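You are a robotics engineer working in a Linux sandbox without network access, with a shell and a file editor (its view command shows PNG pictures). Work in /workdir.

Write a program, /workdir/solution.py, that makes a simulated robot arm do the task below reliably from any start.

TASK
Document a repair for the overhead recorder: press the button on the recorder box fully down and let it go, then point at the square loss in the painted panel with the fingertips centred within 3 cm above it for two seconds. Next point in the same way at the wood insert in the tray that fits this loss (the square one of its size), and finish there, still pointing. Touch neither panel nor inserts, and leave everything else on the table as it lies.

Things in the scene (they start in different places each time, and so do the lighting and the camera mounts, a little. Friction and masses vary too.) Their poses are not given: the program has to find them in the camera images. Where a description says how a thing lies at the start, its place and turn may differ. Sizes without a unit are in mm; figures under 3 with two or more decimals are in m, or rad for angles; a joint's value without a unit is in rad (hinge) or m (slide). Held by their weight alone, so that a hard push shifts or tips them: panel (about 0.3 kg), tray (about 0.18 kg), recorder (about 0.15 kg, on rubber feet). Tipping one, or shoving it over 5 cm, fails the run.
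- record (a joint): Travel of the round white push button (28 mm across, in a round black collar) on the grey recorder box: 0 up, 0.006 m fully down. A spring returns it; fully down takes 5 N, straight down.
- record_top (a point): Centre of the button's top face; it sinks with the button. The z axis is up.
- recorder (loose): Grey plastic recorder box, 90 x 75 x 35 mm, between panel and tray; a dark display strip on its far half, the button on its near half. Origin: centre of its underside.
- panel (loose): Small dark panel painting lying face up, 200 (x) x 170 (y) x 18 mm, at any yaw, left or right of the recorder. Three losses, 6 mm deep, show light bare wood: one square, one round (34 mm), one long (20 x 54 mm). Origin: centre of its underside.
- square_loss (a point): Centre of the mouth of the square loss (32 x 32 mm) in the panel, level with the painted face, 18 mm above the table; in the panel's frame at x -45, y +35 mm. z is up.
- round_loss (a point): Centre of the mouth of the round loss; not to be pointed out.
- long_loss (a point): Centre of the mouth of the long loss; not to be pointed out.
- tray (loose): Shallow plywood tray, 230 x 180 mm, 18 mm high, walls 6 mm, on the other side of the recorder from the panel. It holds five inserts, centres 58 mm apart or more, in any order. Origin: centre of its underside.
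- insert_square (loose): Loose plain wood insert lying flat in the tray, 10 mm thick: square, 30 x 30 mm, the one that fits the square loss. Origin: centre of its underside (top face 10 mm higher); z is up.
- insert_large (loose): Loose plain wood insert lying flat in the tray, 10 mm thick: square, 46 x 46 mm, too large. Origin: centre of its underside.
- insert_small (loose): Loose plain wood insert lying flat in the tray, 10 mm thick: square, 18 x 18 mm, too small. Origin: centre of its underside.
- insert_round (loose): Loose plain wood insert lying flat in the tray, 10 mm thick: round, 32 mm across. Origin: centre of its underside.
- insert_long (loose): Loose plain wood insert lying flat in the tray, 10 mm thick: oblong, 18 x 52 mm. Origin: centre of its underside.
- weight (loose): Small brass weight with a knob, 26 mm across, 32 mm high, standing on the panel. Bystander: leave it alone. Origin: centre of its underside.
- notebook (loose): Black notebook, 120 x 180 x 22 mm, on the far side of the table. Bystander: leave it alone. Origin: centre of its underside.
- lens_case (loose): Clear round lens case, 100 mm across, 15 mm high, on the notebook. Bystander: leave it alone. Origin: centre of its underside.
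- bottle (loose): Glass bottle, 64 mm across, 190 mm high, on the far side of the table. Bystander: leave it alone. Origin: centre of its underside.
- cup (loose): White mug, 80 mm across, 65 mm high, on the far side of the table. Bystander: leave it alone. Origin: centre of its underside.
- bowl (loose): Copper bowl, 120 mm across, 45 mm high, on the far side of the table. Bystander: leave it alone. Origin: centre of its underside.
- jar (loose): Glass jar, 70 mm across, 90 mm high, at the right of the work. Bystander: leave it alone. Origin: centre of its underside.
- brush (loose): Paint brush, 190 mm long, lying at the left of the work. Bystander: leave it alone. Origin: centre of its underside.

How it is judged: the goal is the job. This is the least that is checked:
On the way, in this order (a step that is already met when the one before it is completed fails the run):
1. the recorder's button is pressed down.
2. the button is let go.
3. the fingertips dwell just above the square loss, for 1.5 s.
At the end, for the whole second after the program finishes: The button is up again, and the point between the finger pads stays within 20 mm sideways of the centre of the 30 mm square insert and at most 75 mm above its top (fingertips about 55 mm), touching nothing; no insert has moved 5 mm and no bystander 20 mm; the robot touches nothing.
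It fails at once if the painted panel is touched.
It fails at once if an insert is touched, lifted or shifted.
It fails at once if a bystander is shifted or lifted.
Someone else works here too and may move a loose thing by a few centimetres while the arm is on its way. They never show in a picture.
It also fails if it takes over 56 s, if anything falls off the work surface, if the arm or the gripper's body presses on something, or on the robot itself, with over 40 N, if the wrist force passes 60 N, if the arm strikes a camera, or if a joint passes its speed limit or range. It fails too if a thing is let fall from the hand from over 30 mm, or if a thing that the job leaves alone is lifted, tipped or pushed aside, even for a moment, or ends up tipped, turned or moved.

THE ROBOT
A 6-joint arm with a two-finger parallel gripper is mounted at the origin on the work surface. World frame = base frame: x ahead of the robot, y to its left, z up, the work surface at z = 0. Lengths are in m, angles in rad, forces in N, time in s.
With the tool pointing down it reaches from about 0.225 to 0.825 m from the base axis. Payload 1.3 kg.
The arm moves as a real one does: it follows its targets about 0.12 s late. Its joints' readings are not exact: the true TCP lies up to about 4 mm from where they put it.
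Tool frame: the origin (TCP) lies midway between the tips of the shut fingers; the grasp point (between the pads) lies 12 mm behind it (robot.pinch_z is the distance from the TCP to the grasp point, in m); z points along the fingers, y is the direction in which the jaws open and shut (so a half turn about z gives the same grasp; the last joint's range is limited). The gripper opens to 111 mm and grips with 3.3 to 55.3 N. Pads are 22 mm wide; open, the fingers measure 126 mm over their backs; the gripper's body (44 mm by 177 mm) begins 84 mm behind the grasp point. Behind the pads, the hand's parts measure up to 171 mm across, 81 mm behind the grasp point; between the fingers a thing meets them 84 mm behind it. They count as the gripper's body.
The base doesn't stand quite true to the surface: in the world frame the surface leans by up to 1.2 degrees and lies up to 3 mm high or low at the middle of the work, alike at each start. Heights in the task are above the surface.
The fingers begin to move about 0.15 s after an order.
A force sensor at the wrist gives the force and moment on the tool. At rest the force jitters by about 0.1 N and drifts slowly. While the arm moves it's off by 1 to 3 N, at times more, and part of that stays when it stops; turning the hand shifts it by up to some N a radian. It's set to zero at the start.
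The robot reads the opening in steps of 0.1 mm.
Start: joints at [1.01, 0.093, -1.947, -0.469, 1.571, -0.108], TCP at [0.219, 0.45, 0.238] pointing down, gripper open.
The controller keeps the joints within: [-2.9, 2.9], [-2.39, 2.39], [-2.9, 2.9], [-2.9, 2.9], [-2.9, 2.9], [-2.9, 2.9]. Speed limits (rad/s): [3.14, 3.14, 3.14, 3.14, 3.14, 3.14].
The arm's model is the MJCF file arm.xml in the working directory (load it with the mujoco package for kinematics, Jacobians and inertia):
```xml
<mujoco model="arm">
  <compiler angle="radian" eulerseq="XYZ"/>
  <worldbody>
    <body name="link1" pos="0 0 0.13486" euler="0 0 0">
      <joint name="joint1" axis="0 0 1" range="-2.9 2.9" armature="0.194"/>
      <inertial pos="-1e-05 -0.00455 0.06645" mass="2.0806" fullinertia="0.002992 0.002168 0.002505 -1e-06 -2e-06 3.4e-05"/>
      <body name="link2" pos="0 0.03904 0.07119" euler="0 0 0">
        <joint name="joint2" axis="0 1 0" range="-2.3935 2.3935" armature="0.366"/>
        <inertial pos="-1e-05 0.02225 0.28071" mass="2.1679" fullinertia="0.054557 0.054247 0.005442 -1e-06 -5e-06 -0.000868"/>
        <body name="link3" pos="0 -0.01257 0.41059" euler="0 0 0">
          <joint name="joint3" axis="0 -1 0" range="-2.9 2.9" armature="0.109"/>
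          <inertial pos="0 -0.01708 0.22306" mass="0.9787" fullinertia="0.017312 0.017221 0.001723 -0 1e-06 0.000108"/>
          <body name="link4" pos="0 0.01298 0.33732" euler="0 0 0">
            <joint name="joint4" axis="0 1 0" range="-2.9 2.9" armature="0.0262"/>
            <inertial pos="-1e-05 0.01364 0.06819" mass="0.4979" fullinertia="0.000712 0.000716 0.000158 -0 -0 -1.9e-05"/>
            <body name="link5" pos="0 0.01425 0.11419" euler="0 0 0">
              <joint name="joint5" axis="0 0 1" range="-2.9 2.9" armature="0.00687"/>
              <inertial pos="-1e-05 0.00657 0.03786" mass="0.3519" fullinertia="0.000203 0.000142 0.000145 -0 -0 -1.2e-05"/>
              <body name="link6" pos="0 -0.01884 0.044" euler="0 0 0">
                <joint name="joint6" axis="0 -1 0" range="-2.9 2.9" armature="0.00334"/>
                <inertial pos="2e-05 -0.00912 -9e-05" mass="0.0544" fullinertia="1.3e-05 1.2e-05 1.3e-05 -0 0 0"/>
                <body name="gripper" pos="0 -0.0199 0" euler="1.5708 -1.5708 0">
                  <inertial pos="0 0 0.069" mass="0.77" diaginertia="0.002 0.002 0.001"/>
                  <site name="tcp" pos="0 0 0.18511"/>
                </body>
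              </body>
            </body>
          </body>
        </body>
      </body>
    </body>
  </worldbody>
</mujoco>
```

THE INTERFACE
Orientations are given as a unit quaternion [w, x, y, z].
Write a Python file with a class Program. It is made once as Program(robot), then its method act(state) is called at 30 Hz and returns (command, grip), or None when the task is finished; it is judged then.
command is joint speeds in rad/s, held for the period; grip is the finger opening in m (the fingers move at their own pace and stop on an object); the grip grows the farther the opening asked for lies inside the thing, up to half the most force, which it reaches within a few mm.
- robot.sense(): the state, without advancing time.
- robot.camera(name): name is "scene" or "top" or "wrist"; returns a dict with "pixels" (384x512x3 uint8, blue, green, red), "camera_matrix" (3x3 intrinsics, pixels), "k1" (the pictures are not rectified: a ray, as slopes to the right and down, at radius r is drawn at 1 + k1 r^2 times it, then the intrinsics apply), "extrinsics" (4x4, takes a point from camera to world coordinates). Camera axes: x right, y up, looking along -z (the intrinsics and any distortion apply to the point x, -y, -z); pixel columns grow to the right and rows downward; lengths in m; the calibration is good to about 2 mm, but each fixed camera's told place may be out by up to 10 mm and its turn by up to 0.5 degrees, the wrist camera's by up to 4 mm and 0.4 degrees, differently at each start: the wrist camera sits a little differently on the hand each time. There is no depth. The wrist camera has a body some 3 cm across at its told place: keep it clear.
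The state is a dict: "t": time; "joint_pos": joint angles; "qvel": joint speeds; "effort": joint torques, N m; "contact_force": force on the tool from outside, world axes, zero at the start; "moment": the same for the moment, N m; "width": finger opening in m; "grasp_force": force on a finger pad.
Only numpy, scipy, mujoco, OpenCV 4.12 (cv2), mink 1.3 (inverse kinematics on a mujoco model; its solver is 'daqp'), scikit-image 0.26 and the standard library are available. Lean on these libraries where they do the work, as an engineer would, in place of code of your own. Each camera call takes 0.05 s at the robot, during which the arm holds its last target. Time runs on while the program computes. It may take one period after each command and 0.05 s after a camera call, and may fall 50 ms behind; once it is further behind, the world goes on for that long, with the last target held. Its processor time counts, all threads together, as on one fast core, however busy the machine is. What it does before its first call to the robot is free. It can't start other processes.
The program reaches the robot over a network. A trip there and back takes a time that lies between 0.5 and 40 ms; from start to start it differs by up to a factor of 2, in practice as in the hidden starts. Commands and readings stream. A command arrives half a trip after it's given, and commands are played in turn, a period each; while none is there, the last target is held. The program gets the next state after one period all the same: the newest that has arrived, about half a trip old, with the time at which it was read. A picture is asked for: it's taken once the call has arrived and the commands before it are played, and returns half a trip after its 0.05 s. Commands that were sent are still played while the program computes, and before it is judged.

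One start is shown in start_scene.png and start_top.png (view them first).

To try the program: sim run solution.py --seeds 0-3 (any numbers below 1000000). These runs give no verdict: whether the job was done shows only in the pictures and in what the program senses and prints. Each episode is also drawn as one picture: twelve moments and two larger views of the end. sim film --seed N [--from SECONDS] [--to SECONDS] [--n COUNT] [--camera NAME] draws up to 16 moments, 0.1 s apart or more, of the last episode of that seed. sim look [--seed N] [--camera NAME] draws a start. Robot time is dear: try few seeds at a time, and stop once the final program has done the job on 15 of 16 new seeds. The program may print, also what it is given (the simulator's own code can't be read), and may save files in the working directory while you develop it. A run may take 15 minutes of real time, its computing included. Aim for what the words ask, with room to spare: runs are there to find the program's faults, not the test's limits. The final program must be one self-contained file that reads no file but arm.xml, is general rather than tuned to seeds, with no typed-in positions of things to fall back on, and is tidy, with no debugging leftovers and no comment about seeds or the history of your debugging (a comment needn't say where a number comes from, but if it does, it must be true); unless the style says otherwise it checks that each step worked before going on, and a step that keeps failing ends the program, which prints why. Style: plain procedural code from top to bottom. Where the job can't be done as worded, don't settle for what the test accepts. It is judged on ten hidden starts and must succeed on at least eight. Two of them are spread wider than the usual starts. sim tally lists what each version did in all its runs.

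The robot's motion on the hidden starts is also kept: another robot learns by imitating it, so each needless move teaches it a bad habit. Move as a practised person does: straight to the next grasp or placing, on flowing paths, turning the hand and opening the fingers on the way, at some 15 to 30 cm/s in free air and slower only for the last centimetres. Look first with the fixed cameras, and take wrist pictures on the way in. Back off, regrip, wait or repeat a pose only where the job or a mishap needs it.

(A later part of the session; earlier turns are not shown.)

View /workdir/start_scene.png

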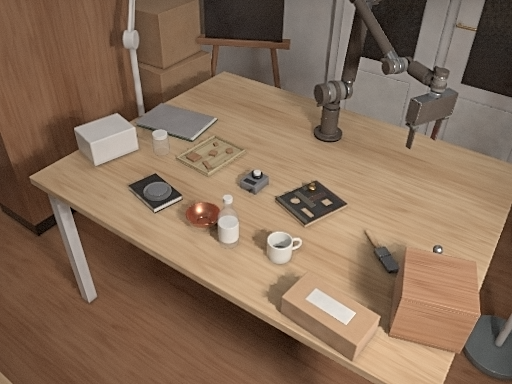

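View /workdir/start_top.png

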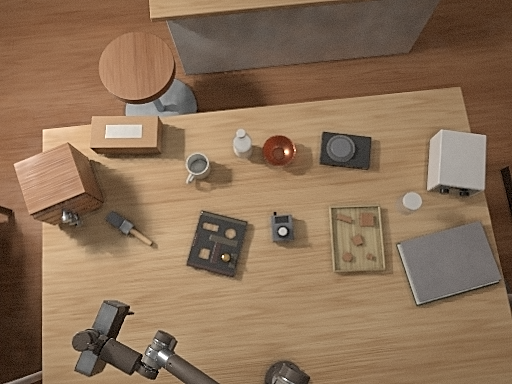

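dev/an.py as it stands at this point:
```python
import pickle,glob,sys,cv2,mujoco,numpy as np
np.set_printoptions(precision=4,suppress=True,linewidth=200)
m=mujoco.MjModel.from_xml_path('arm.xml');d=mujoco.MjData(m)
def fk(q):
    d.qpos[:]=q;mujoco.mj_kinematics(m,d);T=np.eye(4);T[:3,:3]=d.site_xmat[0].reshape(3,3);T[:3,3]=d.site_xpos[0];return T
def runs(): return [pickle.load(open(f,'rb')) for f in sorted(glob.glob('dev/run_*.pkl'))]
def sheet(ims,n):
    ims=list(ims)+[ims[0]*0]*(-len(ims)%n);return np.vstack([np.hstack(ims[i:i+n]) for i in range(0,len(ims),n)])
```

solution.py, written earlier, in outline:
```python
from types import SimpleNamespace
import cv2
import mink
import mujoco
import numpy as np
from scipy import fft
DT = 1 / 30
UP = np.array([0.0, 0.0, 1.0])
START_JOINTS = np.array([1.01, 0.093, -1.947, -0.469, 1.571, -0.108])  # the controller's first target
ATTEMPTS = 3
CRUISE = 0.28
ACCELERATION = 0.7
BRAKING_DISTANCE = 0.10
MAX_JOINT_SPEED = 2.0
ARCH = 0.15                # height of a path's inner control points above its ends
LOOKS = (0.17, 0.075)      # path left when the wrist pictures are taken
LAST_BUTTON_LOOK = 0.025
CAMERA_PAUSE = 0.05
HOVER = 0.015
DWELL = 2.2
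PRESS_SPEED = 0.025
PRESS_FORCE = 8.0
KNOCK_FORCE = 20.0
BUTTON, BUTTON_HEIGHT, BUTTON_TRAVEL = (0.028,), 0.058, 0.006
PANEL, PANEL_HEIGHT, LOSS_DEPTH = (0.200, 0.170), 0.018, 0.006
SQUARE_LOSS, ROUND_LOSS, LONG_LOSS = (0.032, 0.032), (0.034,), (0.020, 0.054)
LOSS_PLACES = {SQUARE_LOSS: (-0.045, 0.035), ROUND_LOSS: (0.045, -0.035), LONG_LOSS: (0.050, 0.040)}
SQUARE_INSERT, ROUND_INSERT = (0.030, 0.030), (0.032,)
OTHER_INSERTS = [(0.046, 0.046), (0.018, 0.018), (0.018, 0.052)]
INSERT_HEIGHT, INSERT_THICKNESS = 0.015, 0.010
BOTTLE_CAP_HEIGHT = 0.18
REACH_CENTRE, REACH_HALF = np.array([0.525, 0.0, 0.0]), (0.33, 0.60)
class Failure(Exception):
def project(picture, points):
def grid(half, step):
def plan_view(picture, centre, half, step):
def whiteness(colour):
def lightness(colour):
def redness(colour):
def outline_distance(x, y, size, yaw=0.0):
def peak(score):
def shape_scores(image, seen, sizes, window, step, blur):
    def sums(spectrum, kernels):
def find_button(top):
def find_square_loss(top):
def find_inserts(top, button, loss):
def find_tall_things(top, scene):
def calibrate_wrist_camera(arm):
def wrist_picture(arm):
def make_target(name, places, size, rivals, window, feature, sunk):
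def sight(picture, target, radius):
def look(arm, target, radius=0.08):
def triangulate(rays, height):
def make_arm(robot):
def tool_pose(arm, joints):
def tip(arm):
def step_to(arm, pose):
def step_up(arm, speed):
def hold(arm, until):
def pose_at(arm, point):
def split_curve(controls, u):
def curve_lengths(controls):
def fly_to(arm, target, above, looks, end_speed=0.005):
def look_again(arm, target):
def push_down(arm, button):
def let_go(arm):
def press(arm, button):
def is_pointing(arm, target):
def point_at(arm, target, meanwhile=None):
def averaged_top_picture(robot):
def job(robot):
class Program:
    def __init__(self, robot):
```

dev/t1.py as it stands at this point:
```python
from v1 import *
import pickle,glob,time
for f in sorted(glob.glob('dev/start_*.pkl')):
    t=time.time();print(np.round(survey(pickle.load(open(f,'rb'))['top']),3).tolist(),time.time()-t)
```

```bash
cd /workdir; cp dev/old/* dev/; cat > dev/a7.py <<'E'
import sys;sys.path.insert(0,'.')
from an import *
import solution as S,time
from types import SimpleNamespace as N
cv2.setNumThreads(1)
def warm(c):
    e=np.exp(c);return (e[...,2]-e[...,0])/200
def redlin(c): return np.exp(c[...,2])/255
for R in runs():
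    pics=R['pics'];cur=[pics[2][2]]
    arm=S.make_arm(N(camera=lambda n:cur[0],sense=lambda:R['states'][1]));S.calibrate_wrist_camera(arm)
    l=S.find_square_loss(pics[0][2])
    for k,(n,i,c) in enumerate(pics[3:]):
        if n!='wrist': continue
        cur[0]=c;p=S.wrist_picture(arm);o=''
        col,seen,P=S.plan_view(p,l-[0,0,.004],(.16,.16),.002);d=np.linalg.norm(P[...,:2]-l[:2],axis=-1);w=d<.03
        if seen[80,80]==0 and seen[w].mean()<.4 or np.linalg.norm(c['extrinsics'][:2,3]-l[:2])>.2: continue
        for f in (S.lightness,warm):
            sc,sh=S.shape_scores(f(col),seen,[S.SQUARE_LOSS,S.ROUND_LOSS],.028,.002,.003);a=S.peak(sc[0]*w);b=S.peak(sc[0]*(d>.05)*(d<.13)*(sh>.6));ro=cv2.dilate(sc[1],np.ones((5,5)))
            o+='%.2f %+.3f sh%.2f %s other %.2f %+.3f | '%(sc[0][a],sc[0][a]-ro[a],sh[a],P[a][:2],sc[0][b],sc[0][b]-ro[b])
        print(k,o)
    print()
E
python dev/a7.py; for s in $(seq 50 129); do sim look --seed $s --camera top >/dev/null; done; ls -t pics | head -2
cat > dev/a8.py <<'E'
import sys;sys.path.insert(0,'.')
from an import *
import solution as S,re
from scipy.spatial.transform import Rotation as Ro
Ds=[pickle.load(open(f,'rb'))['top'] for f in sorted(glob.glob('dev/start_*.pkl'))]
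E=np.eye(4);E[:3,3]=np.mean([d['extrinsics'][:3,3] for d in Ds],0);E[:3,:3]=Ro.from_matrix([d['extrinsics'][:3,:3] for d in Ds]).mean().as_matrix()
fs=sorted(glob.glob('pics/look_*.png'),key=lambda f:int(re.findall(r'\d+',f)[0]))[9:];tiles=[]
for k,f in enumerate(fs):
    c=dict(Ds[0],extrinsics=E,pixels=cv2.imread(f));im=cv2.resize(c['pixels'],None,fx=2,fy=2,interpolation=cv2.INTER_CUBIC)
    try:
        b=S.find_button(c);l=S.find_square_loss(c);ins=S.find_inserts(c,b,l)
        for p,col in zip([b,l]+ins,[(0,255,0),(0,255,255),(0,0,255),(255,0,0)]): cv2.circle(im,tuple((S.project(c,p)*2+.5).astype(int)),16,col,1)
        u=(S.project(c,b)*2).astype(int)
    except S.Failure as e: print(k+10,e);u=(540,440)
    t=im[u[1]-125:u[1]+115,u[0]-250:u[0]+250].copy();cv2.putText(t,str(k+10),(3,15),0,.5,(255,255,255));tiles.append(t)
for j in range(4): cv2.imwrite(f'dev/s{j}.png',sheet(tiles[j*32:j*32+32],4))
E
python dev/a8.py
```

View /workdir/dev/s0.png

View /workdir/dev/s1.png

View /workdir/dev/s2.png

View /workdir/dev/s3.png

```text
0 0.92 +0.017 sh0.80 [0.6012 0.1342] other 0.87 -0.059 | 0.96 +0.020 sh0.80 [0.6012 0.1342] other 0.92 -0.040 | 
1 0.92 +0.030 sh0.98 [0.6012 0.1322] other 0.84 -0.068 | 0.94 +0.012 sh0.98 [0.6012 0.1342] other 0.91 -0.038 | 
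2 0.85 +0.021 sh1.00 [0.6012 0.1302] other 0.78 -0.055 | 0.94 +0.011 sh1.00 [0.6012 0.1322] other 0.92 -0.043 | 
3 0.74 +0.016 sh1.00 [0.6012 0.1302] other 0.65 -0.137 | 0.93 +0.006 sh1.00 [0.6012 0.1342] other 0.71 -0.193 | 
4 0.78 +0.025 sh0.66 [0.6012 0.1322] other 0.62 -0.066 | 0.97 +0.028 sh0.57 [0.6012 0.1362] other 0.88 +0.001 | 
6 0.77 +0.021 sh1.00 [0.6012 0.1302] other 0.77 -0.053 | 0.94 +0.012 sh1.00 [0.6012 0.1322] other 0.92 -0.029 | 
7 0.88 +0.026 sh1.00 [0.6012 0.1302] other 0.81 -0.063 | 0.94 +0.010 sh1.00 [0.6012 0.1322] other 0.91 -0.042 | 
8 0.91 +0.028 sh1.00 [0.6032 0.1302] other 0.81 -0.060 | 0.95 +0.013 sh1.00 [0.6012 0.1322] other 0.91 -0.047 | 
9 0.92 +0.034 sh0.92 [0.6032 0.1302] other 0.78 -0.119 | 0.95 +0.015 sh0.92 [0.6012 0.1322] other 0.88 -0.077 | 
10 0.90 +0.039 sh0.55 [0.6032 0.1302] other 0.67 -0.045 | 0.95 +0.019 sh0.53 [0.6012 0.1302] other 0.82 -0.031 | 
11 0.85 +0.034 sh1.00 [0.6012 0.1302] other 0.79 -0.046 | 0.94 +0.011 sh1.00 [0.6012 0.1322] other 0.91 -0.042 | 

7 0.92 +0.013 sh1.00 [ 0.5984 -0.3555] other 0.60 -0.067 | 0.97 +0.028 sh1.00 [ 0.5984 -0.3555] other 0.82 -0.061 | 
8 0.92 +0.010 sh1.00 [ 0.5964 -0.3555] other 0.58 +0.053 | 0.96 +0.023 sh1.00 [ 0.5984 -0.3555] other 0.80 -0.068 | 
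9 0.94 +0.013 sh1.00 [ 0.5964 -0.3575] other 0.83 -0.058 | 0.97 +0.027 sh1.00 [ 0.5964 -0.3575] other 0.91 -0.049 | 
10 0.94 +0.012 sh0.83 [ 0.5964 -0.3575] other 0.53 -0.051 | 0.97 +0.027 sh0.83 [ 0.5964 -0.3575] other 0.83 -0.059 | 

0 0.95 +0.030 sh0.89 [0.5365 0.2602] other 0.91 -0.034 | 0.96 +0.036 sh0.86 [0.5385 0.2602] other 0.92 -0.037 | 
1 0.94 +0.021 sh0.89 [0.5365 0.2582] other 0.89 -0.051 | 0.95 +0.028 sh0.89 [0.5365 0.2582] other 0.92 -0.038 | 
2 0.85 -0.006 sh1.00 [0.5365 0.2582] other 0.85 -0.065 | 0.96 +0.025 sh1.00 [0.5365 0.2582] other 0.92 -0.040 | 
6 0.89 +0.006 sh1.00 [0.5345 0.2602] other 0.83 -0.075 | 0.95 +0.023 sh1.00 [0.5345 0.2602] other 0.92 -0.040 | 
7 0.92 -0.001 sh1.00 [0.5365 0.2602] other 0.84 -0.072 | 0.96 +0.018 sh1.00 [0.5365 0.2602] other 0.92 -0.039 | 
8 0.95 +0.017 sh1.00 [0.5365 0.2602] other 0.85 -0.079 | 0.97 +0.024 sh1.00 [0.5365 0.2602] other 0.92 -0.040 | 
9 0.94 +0.020 sh0.97 [0.5365 0.2602] other 0.70 -0.058 | 0.97 +0.029 sh0.97 [0.5365 0.2602] other 0.88 -0.034 | 
10 0.95 +0.023 sh0.64 [0.5365 0.2602] other 0.68 -0.027 | 0.96 +0.016 sh0.64 [0.5345 0.2602] other 0.86 -0.016 | 
11 0.91 +0.011 sh1.00 [0.5365 0.2582] other 0.84 -0.066 | 0.96 +0.023 sh1.00 [0.5365 0.2582] other 0.92 -0.037 | 

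0 0.92 +0.008 sh1.00 [0.4975 0.2162] other 0.82 -0.059 | 0.97 +0.029 sh1.00 [0.4975 0.2162] other 0.92 -0.038 | 
1 0.82 +0.013 sh1.00 [0.4975 0.2142] other 0.78 -0.076 | 0.97 +0.028 sh1.00 [0.4975 0.2162] other 0.92 -0.041 | 
3 0.91 +0.015 sh1.00 [0.4975 0.2142] other 0.79 -0.069 | 0.97 +0.029 sh1.00 [0.4975 0.2162] other 0.92 -0.038 | 
4 0.93 +0.016 sh1.00 [0.4975 0.2142] other 0.79 -0.080 | 0.97 +0.034 sh1.00 [0.4975 0.2162] other 0.92 -0.037 | 
5 0.81 +0.052 sh0.61 [0.4995 0.2142] other 0.65 -0.031 | 0.94 +0.039 sh0.61 [0.4995 0.2142] other 0.87 -0.014 | 
9 0.81 +0.063 sh0.62 [0.4995 0.2142] other 0.62 -0.031 | 0.95 +0.039 sh0.60 [0.4975 0.2142] other 0.86 -0.013 | 

0 0.84 +0.014 sh1.00 [0.5219 0.2256] other 0.89 -0.059 | 0.95 +0.021 sh1.00 [0.5199 0.2276] other 0.92 -0.037 | 
3 0.83 +0.016 sh1.00 [0.5219 0.2256] other 0.87 -0.067 | 0.95 +0.032 sh1.00 [0.5199 0.2276] other 0.92 -0.036 | 
4 0.93 +0.030 sh1.00 [0.5219 0.2256] other 0.84 -0.087 | 0.96 +0.035 sh1.00 [0.5199 0.2256] other 0.92 -0.041 | 
5 0.87 +0.046 sh0.59 [0.5219 0.2236] other 0.88 -0.052 | 0.95 +0.061 sh0.61 [0.5219 0.2256] other 0.93 -0.031 | 
9 0.88 +0.055 sh0.60 [0.5219 0.2236] other 0.87 -0.060 | 0.96 +0.064 sh0.62 [0.5219 0.2256] other 0.93 -0.038 | 

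3 0.95 +0.032 sh1.00 [ 0.5352 -0.1745] other 0.71 -0.004 | 0.97 +0.028 sh1.00 [ 0.5352 -0.1745] other 0.88 +0.004 | 
4 0.93 +0.018 sh0.94 [ 0.5352 -0.1745] other 0.85 -0.072 | 0.97 +0.025 sh0.94 [ 0.5352 -0.1745] other 0.91 -0.045 | 
5 0.86 +0.091 sh0.57 [ 0.5332 -0.1765] other 0.77 -0.158 | 0.95 +0.052 sh0.61 [ 0.5352 -0.1765] other 0.84 -0.116 | 
9 0.84 +0.084 sh0.57 [ 0.5332 -0.1765] other 0.77 -0.165 | 0.95 +0.052 sh0.60 [ 0.5352 -0.1765] other 0.84 -0.118 | 

3 0.95 +0.042 sh1.00 [ 0.5155 -0.3192] other 0.88 -0.059 | 0.96 +0.022 sh1.00 [ 0.5135 -0.3192] other 0.92 -0.042 | 
4 0.94 +0.030 sh1.00 [ 0.5135 -0.3192] other 0.87 -0.058 | 0.97 +0.032 sh1.00 [ 0.5135 -0.3192] other 0.92 -0.042 | 
5 0.88 +0.043 sh0.57 [ 0.5115 -0.3212] other 0.88 -0.039 | 0.97 +0.070 sh0.57 [ 0.5115 -0.3192] other 0.92 -0.051 | 
9 0.86 +0.035 sh0.58 [ 0.5115 -0.3212] other 0.88 -0.038 | 0.97 +0.067 sh0.57 [ 0.5115 -0.3192] other 0.92 -0.052 | 

look_129.png
look_128.png
94 the tray's inserts are not in the top picture
```

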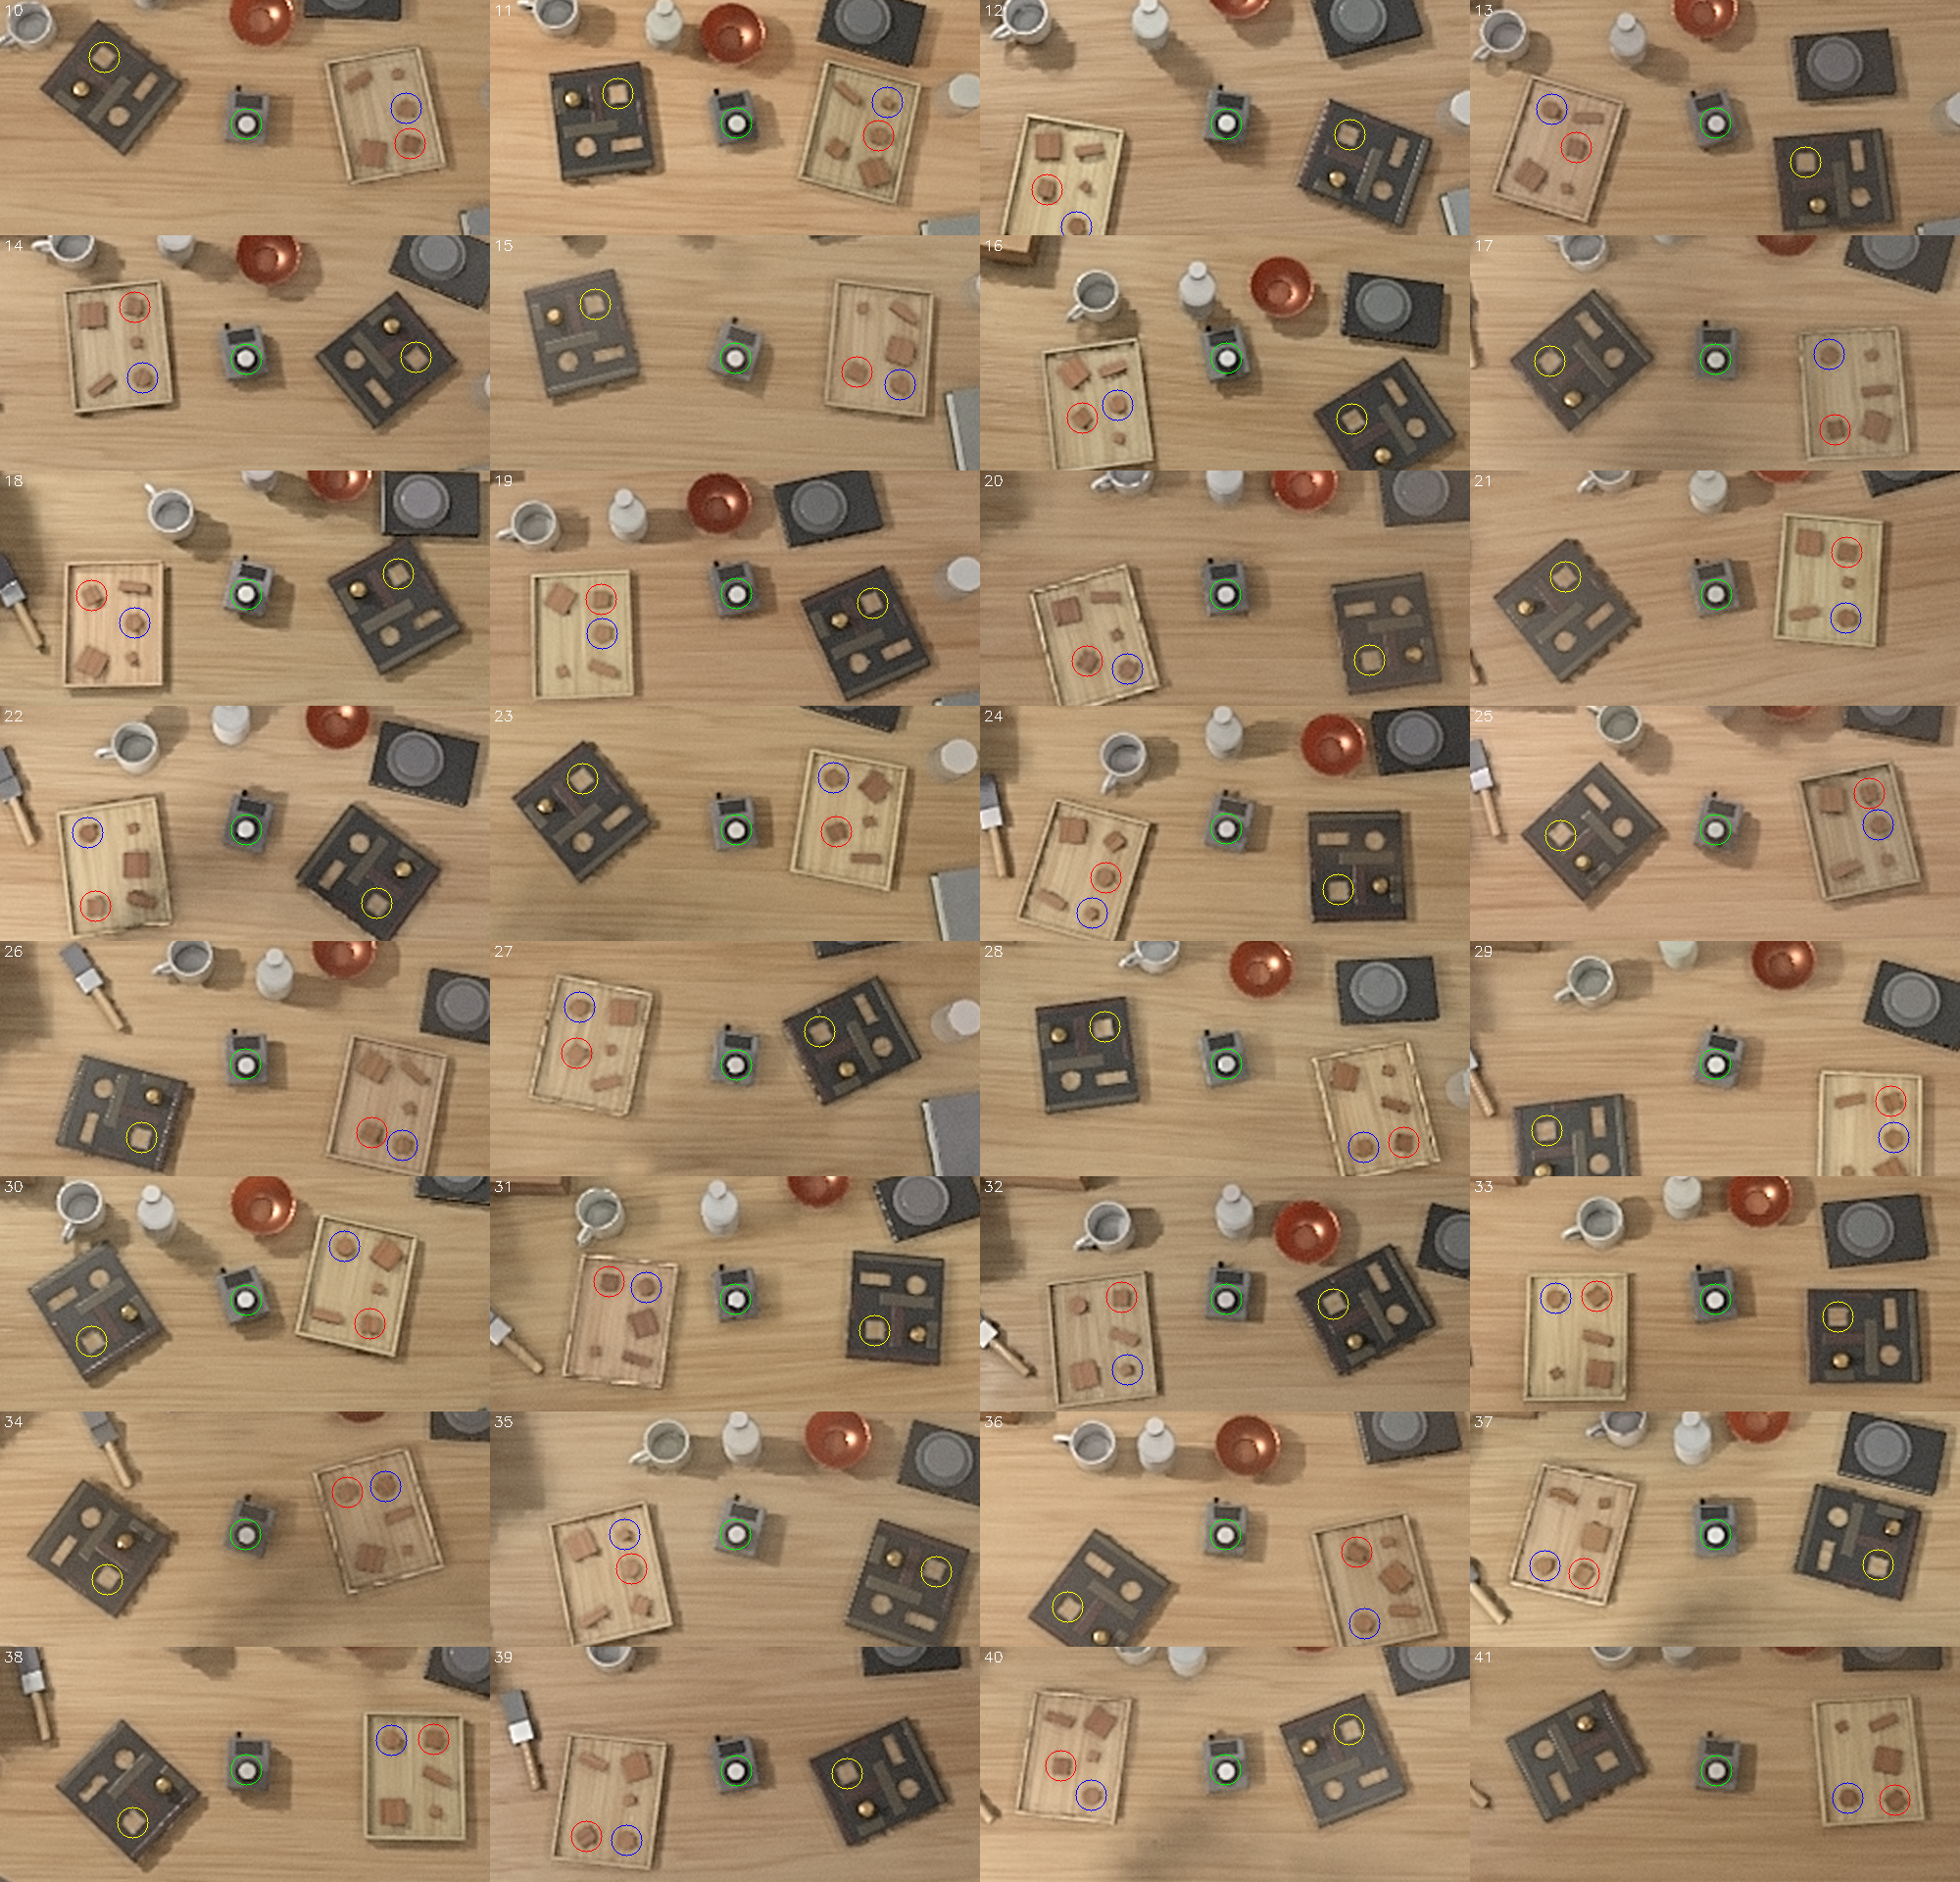

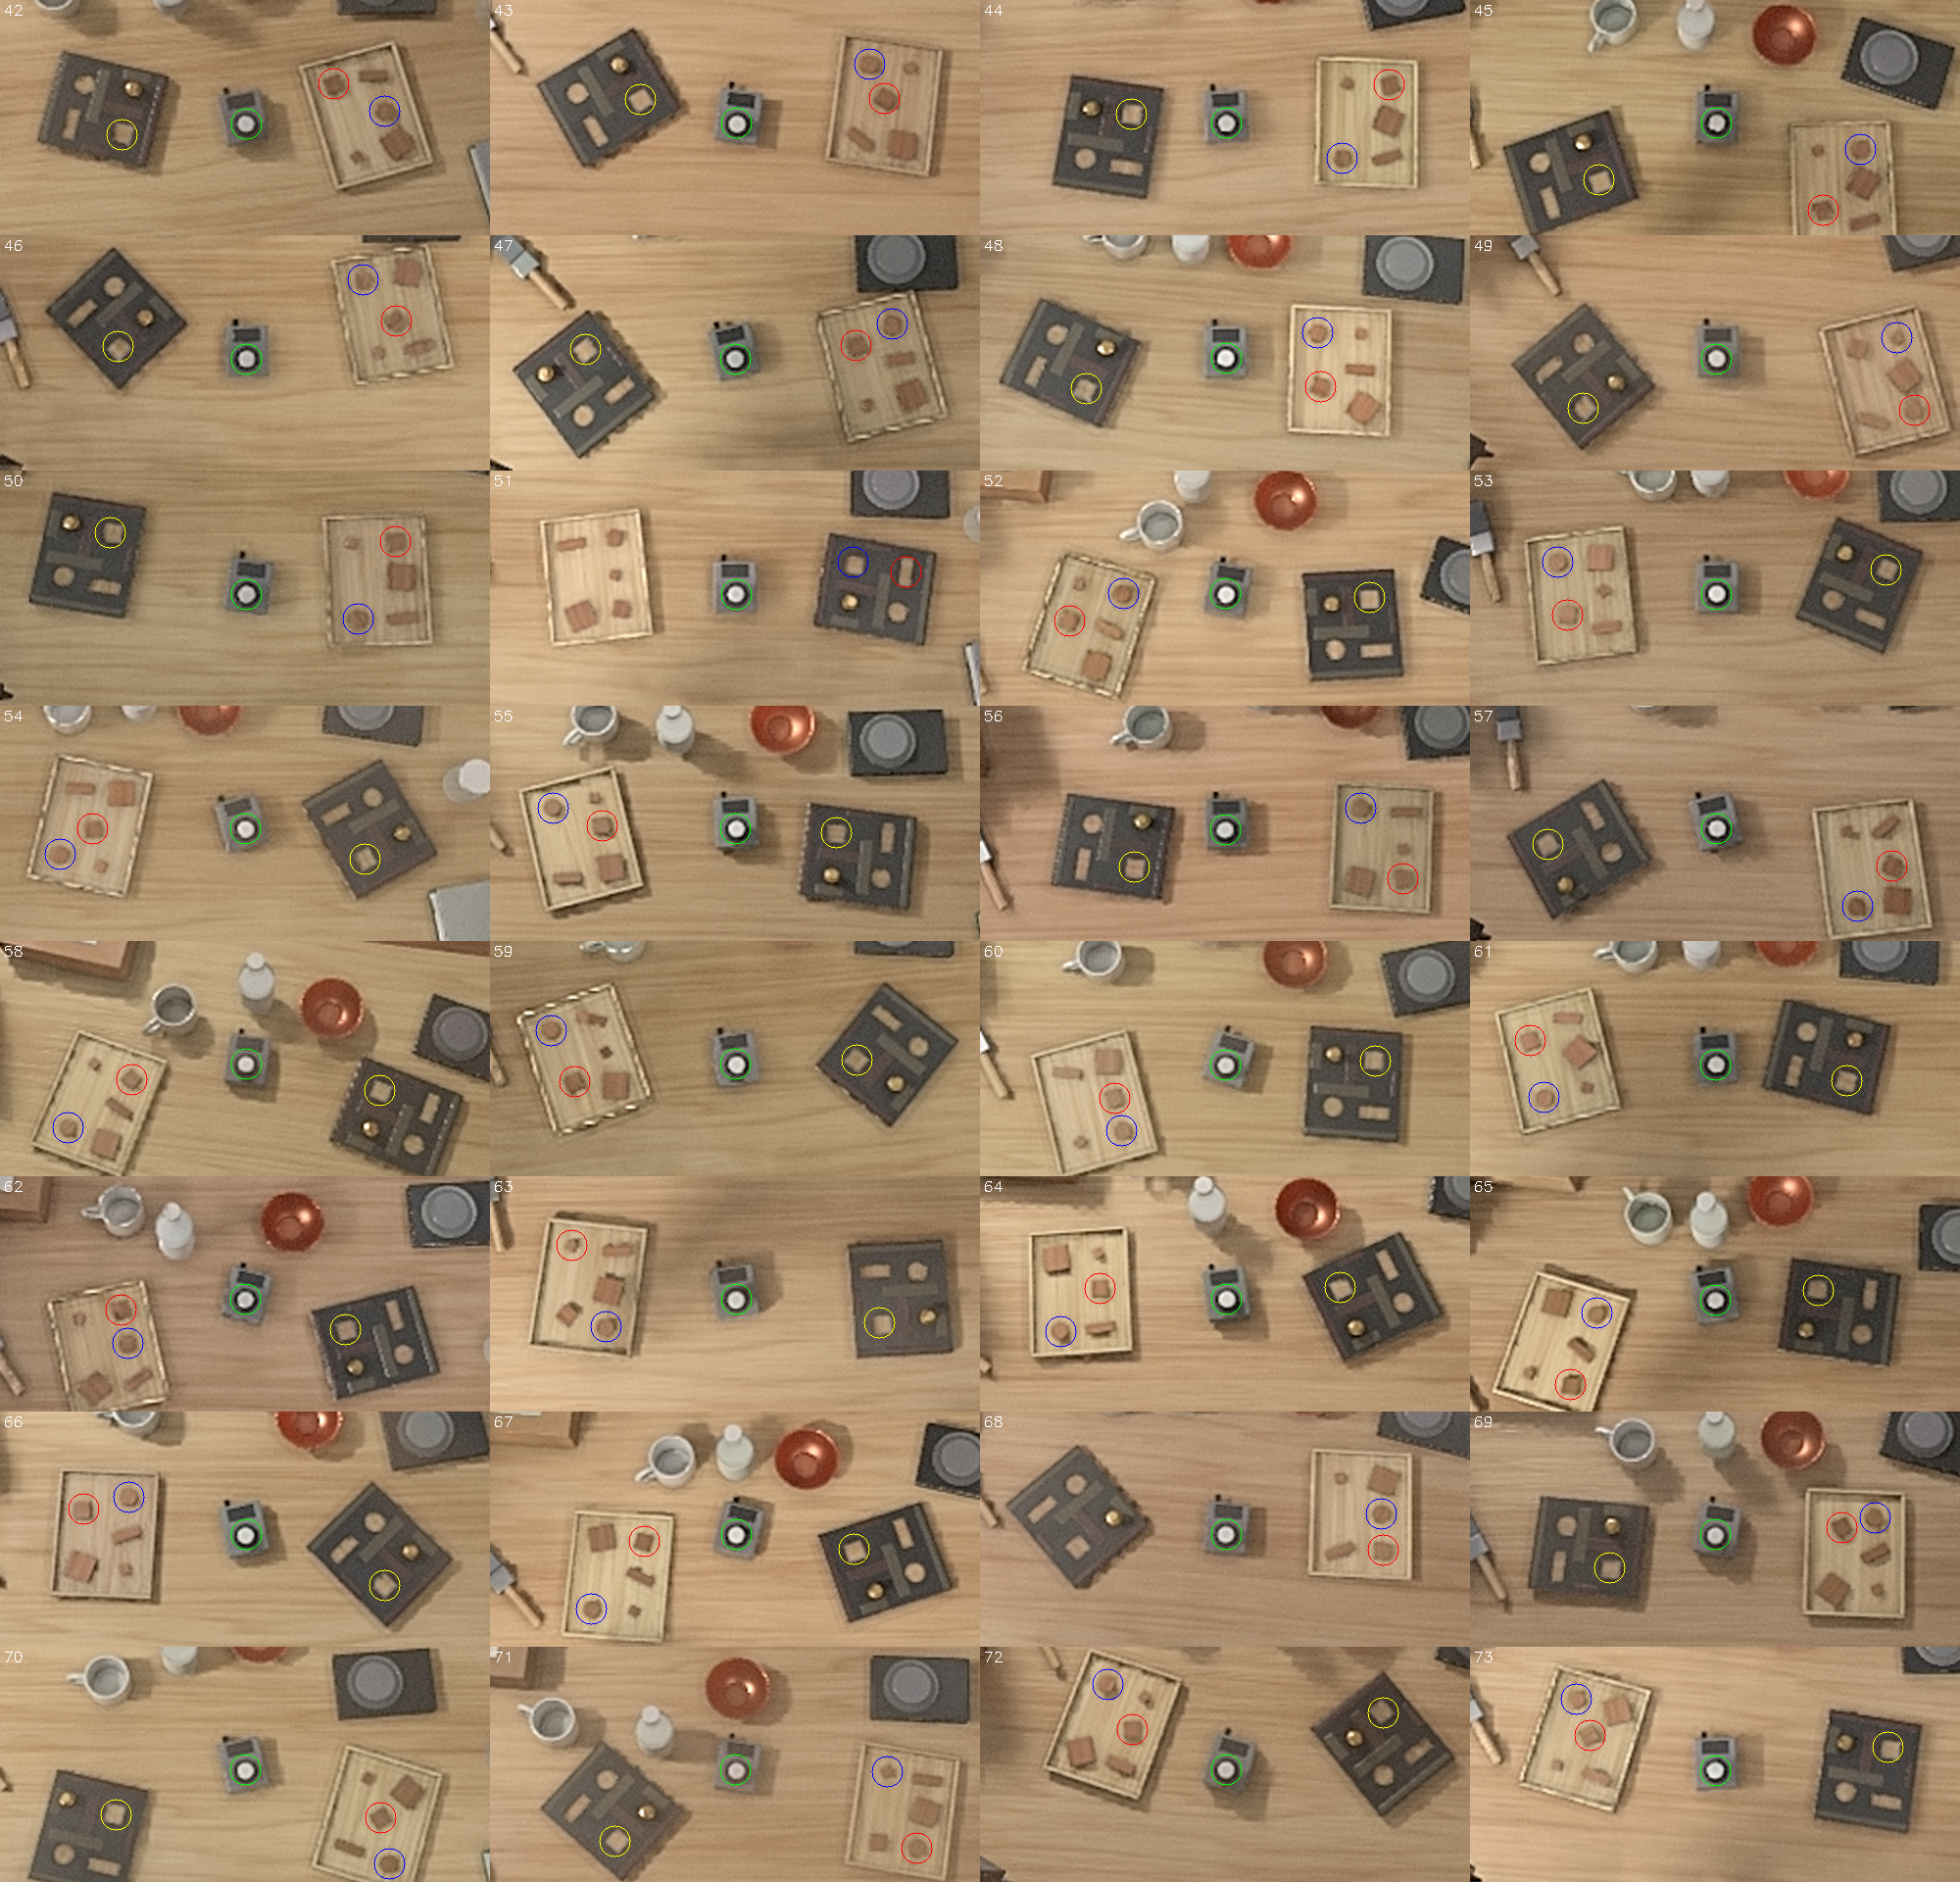

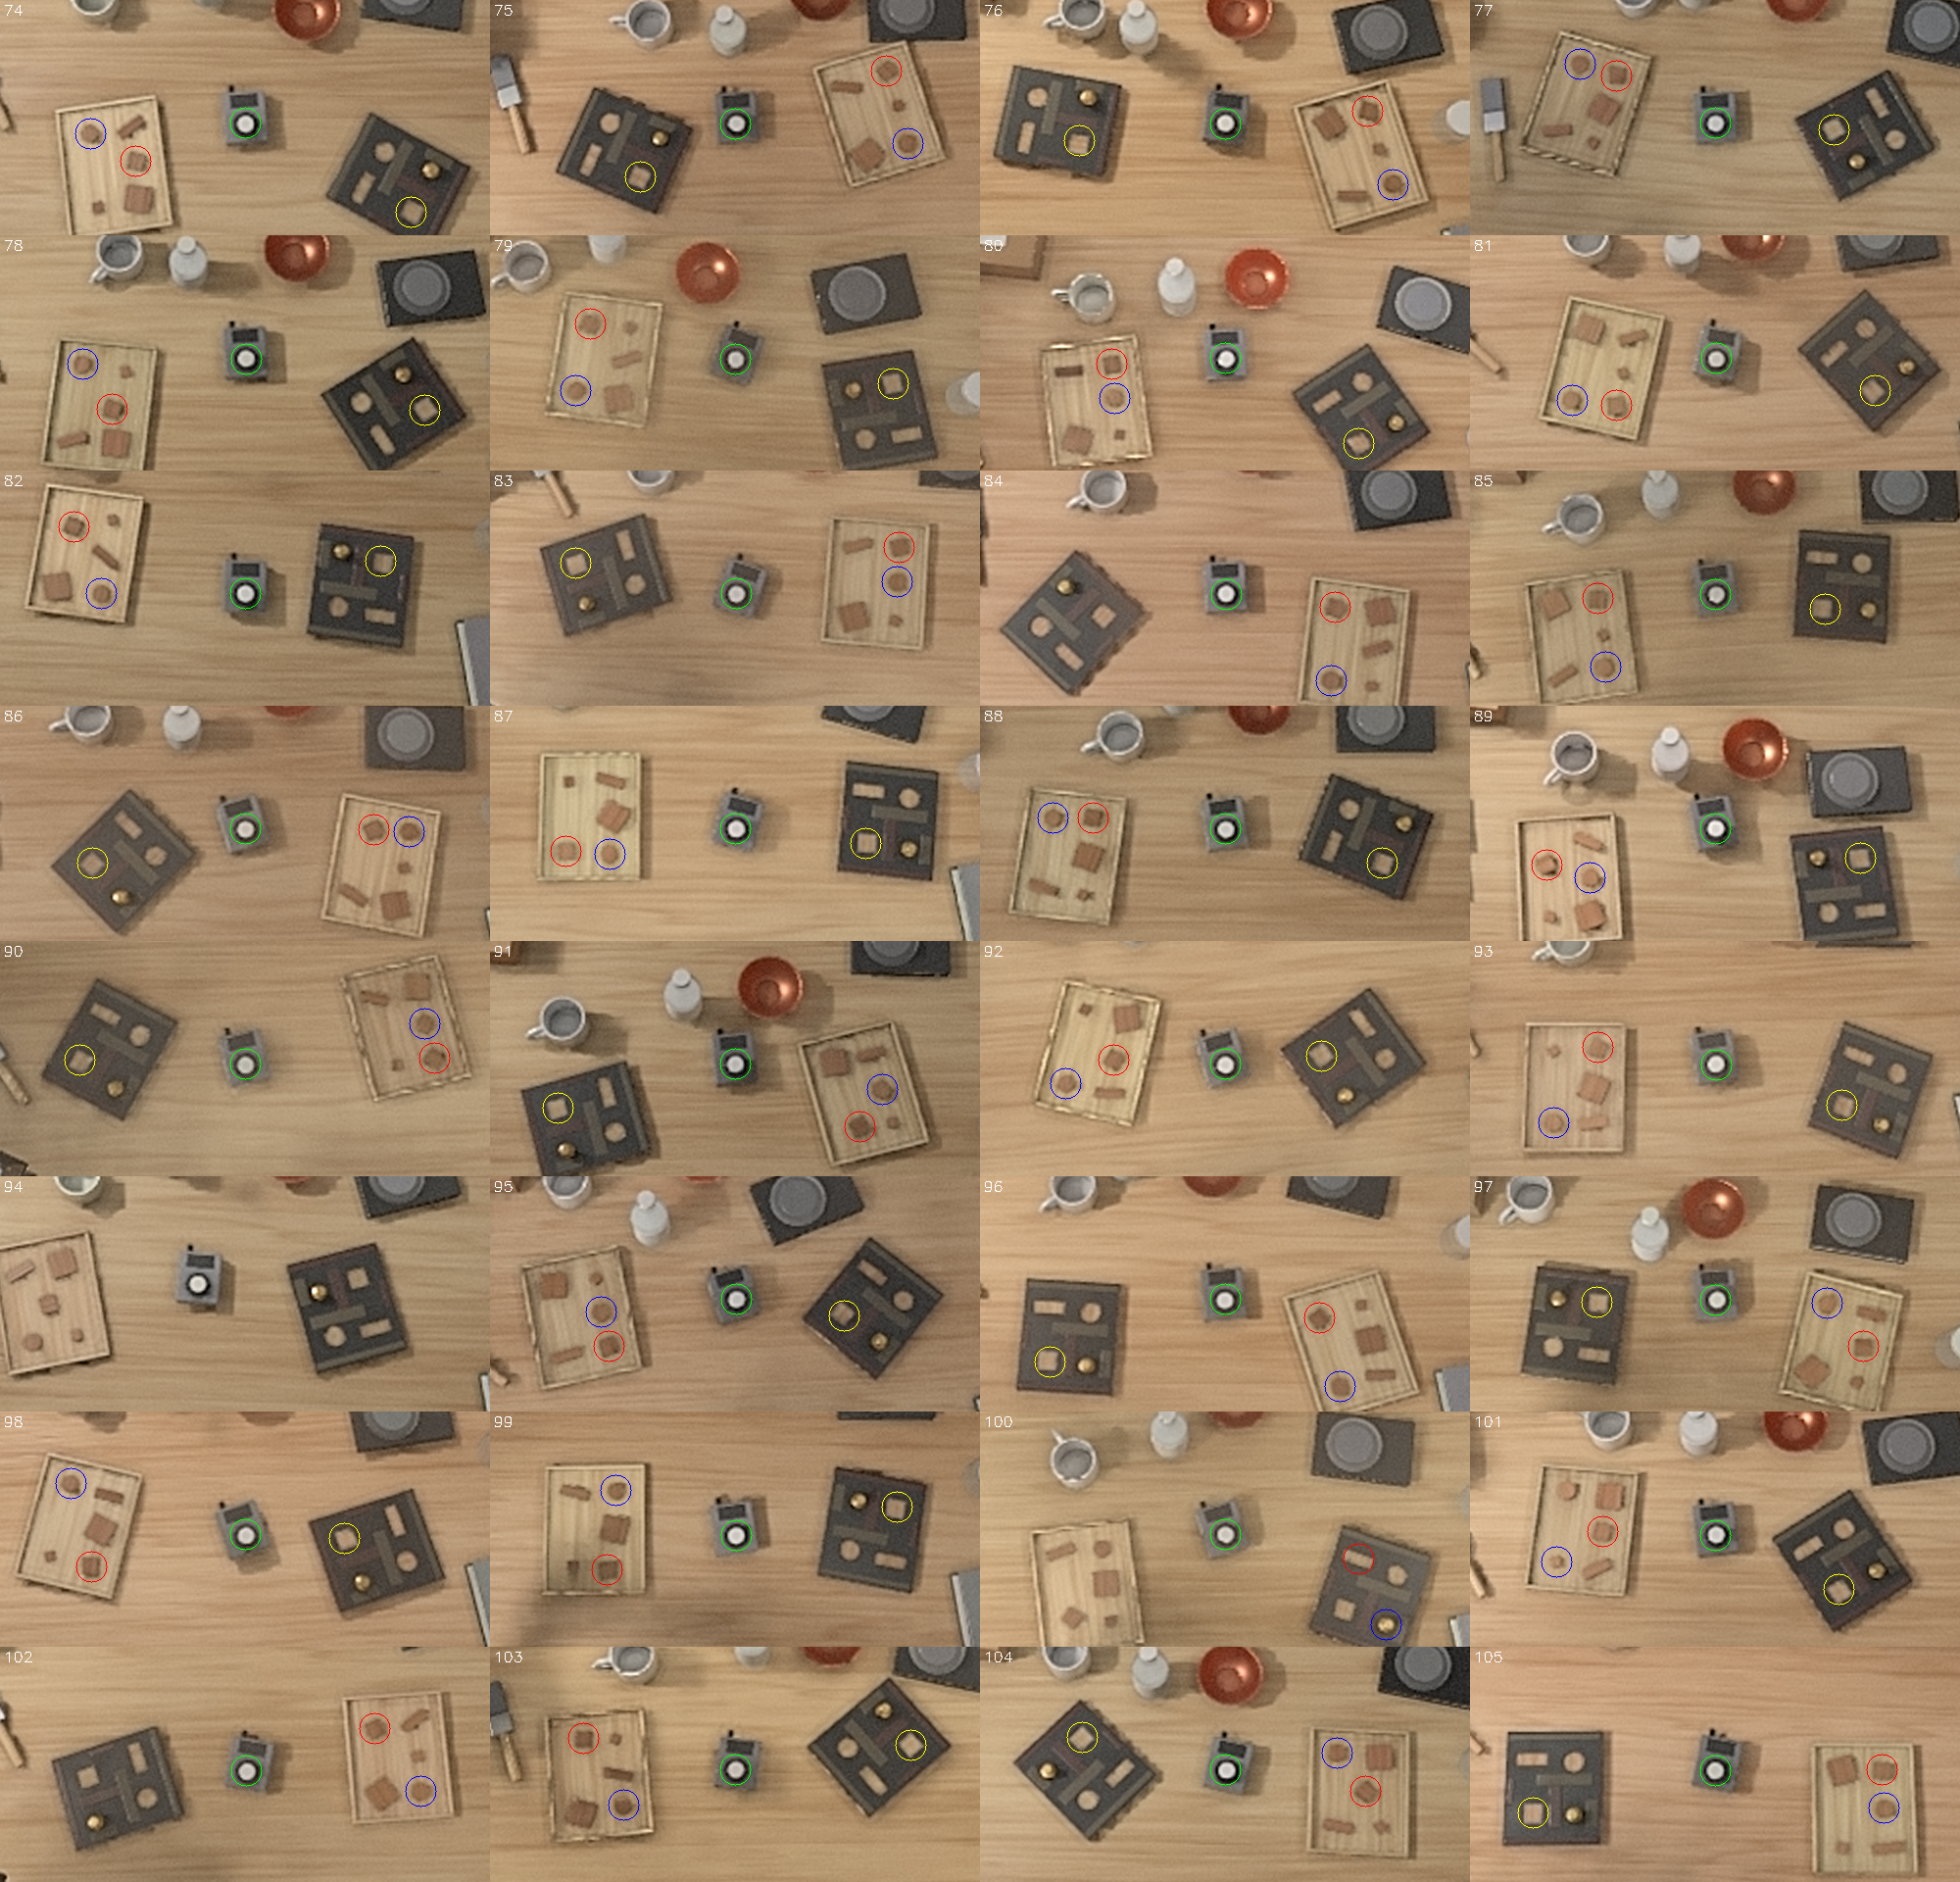

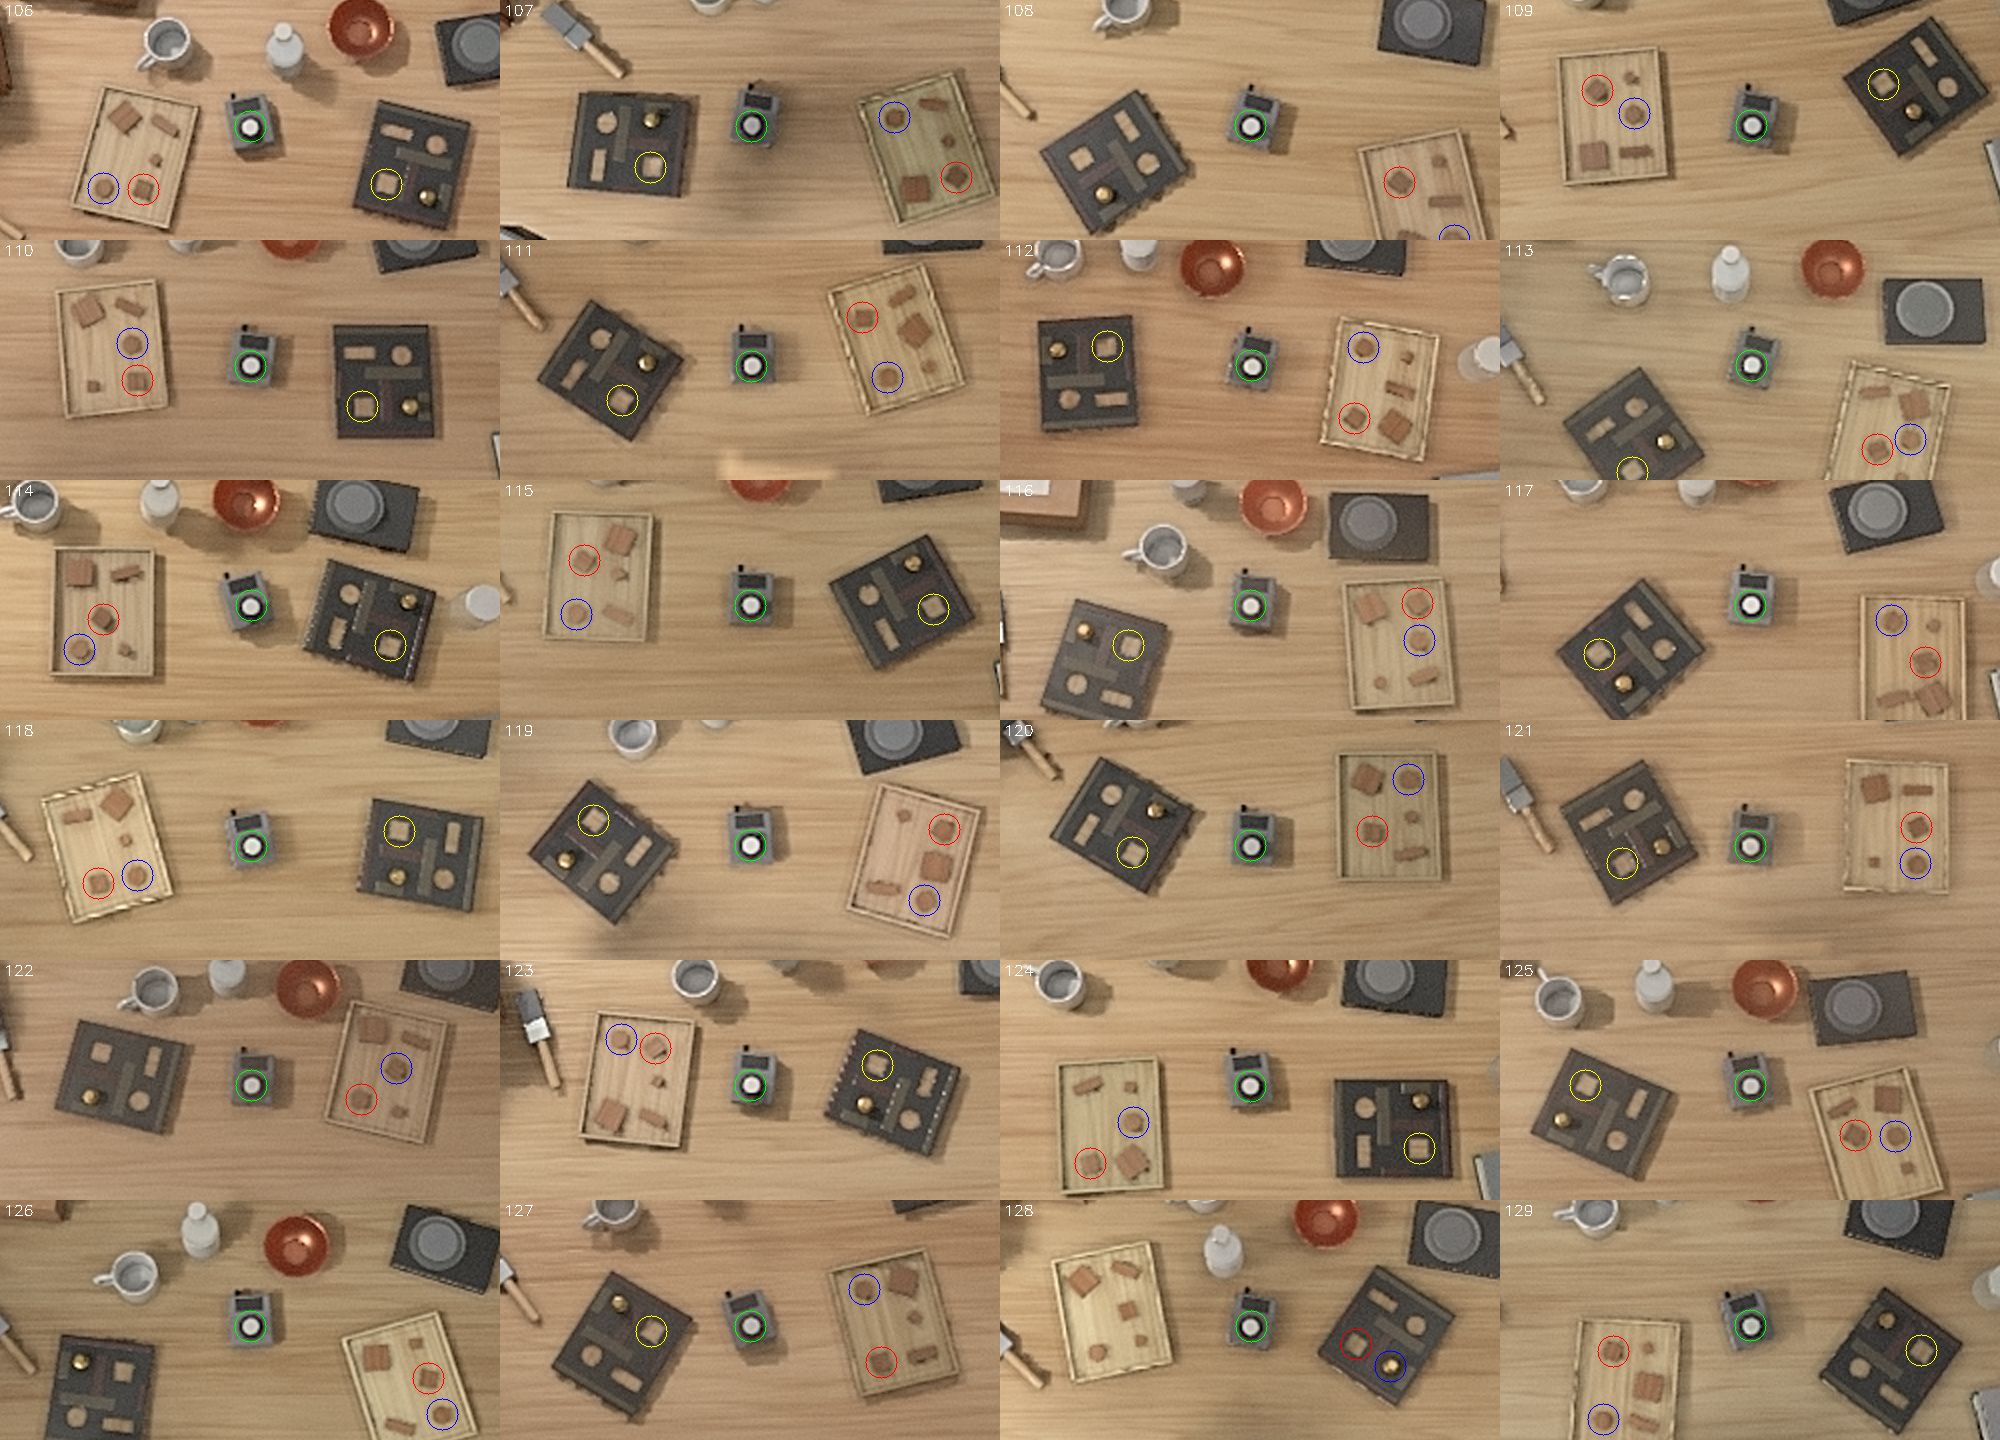

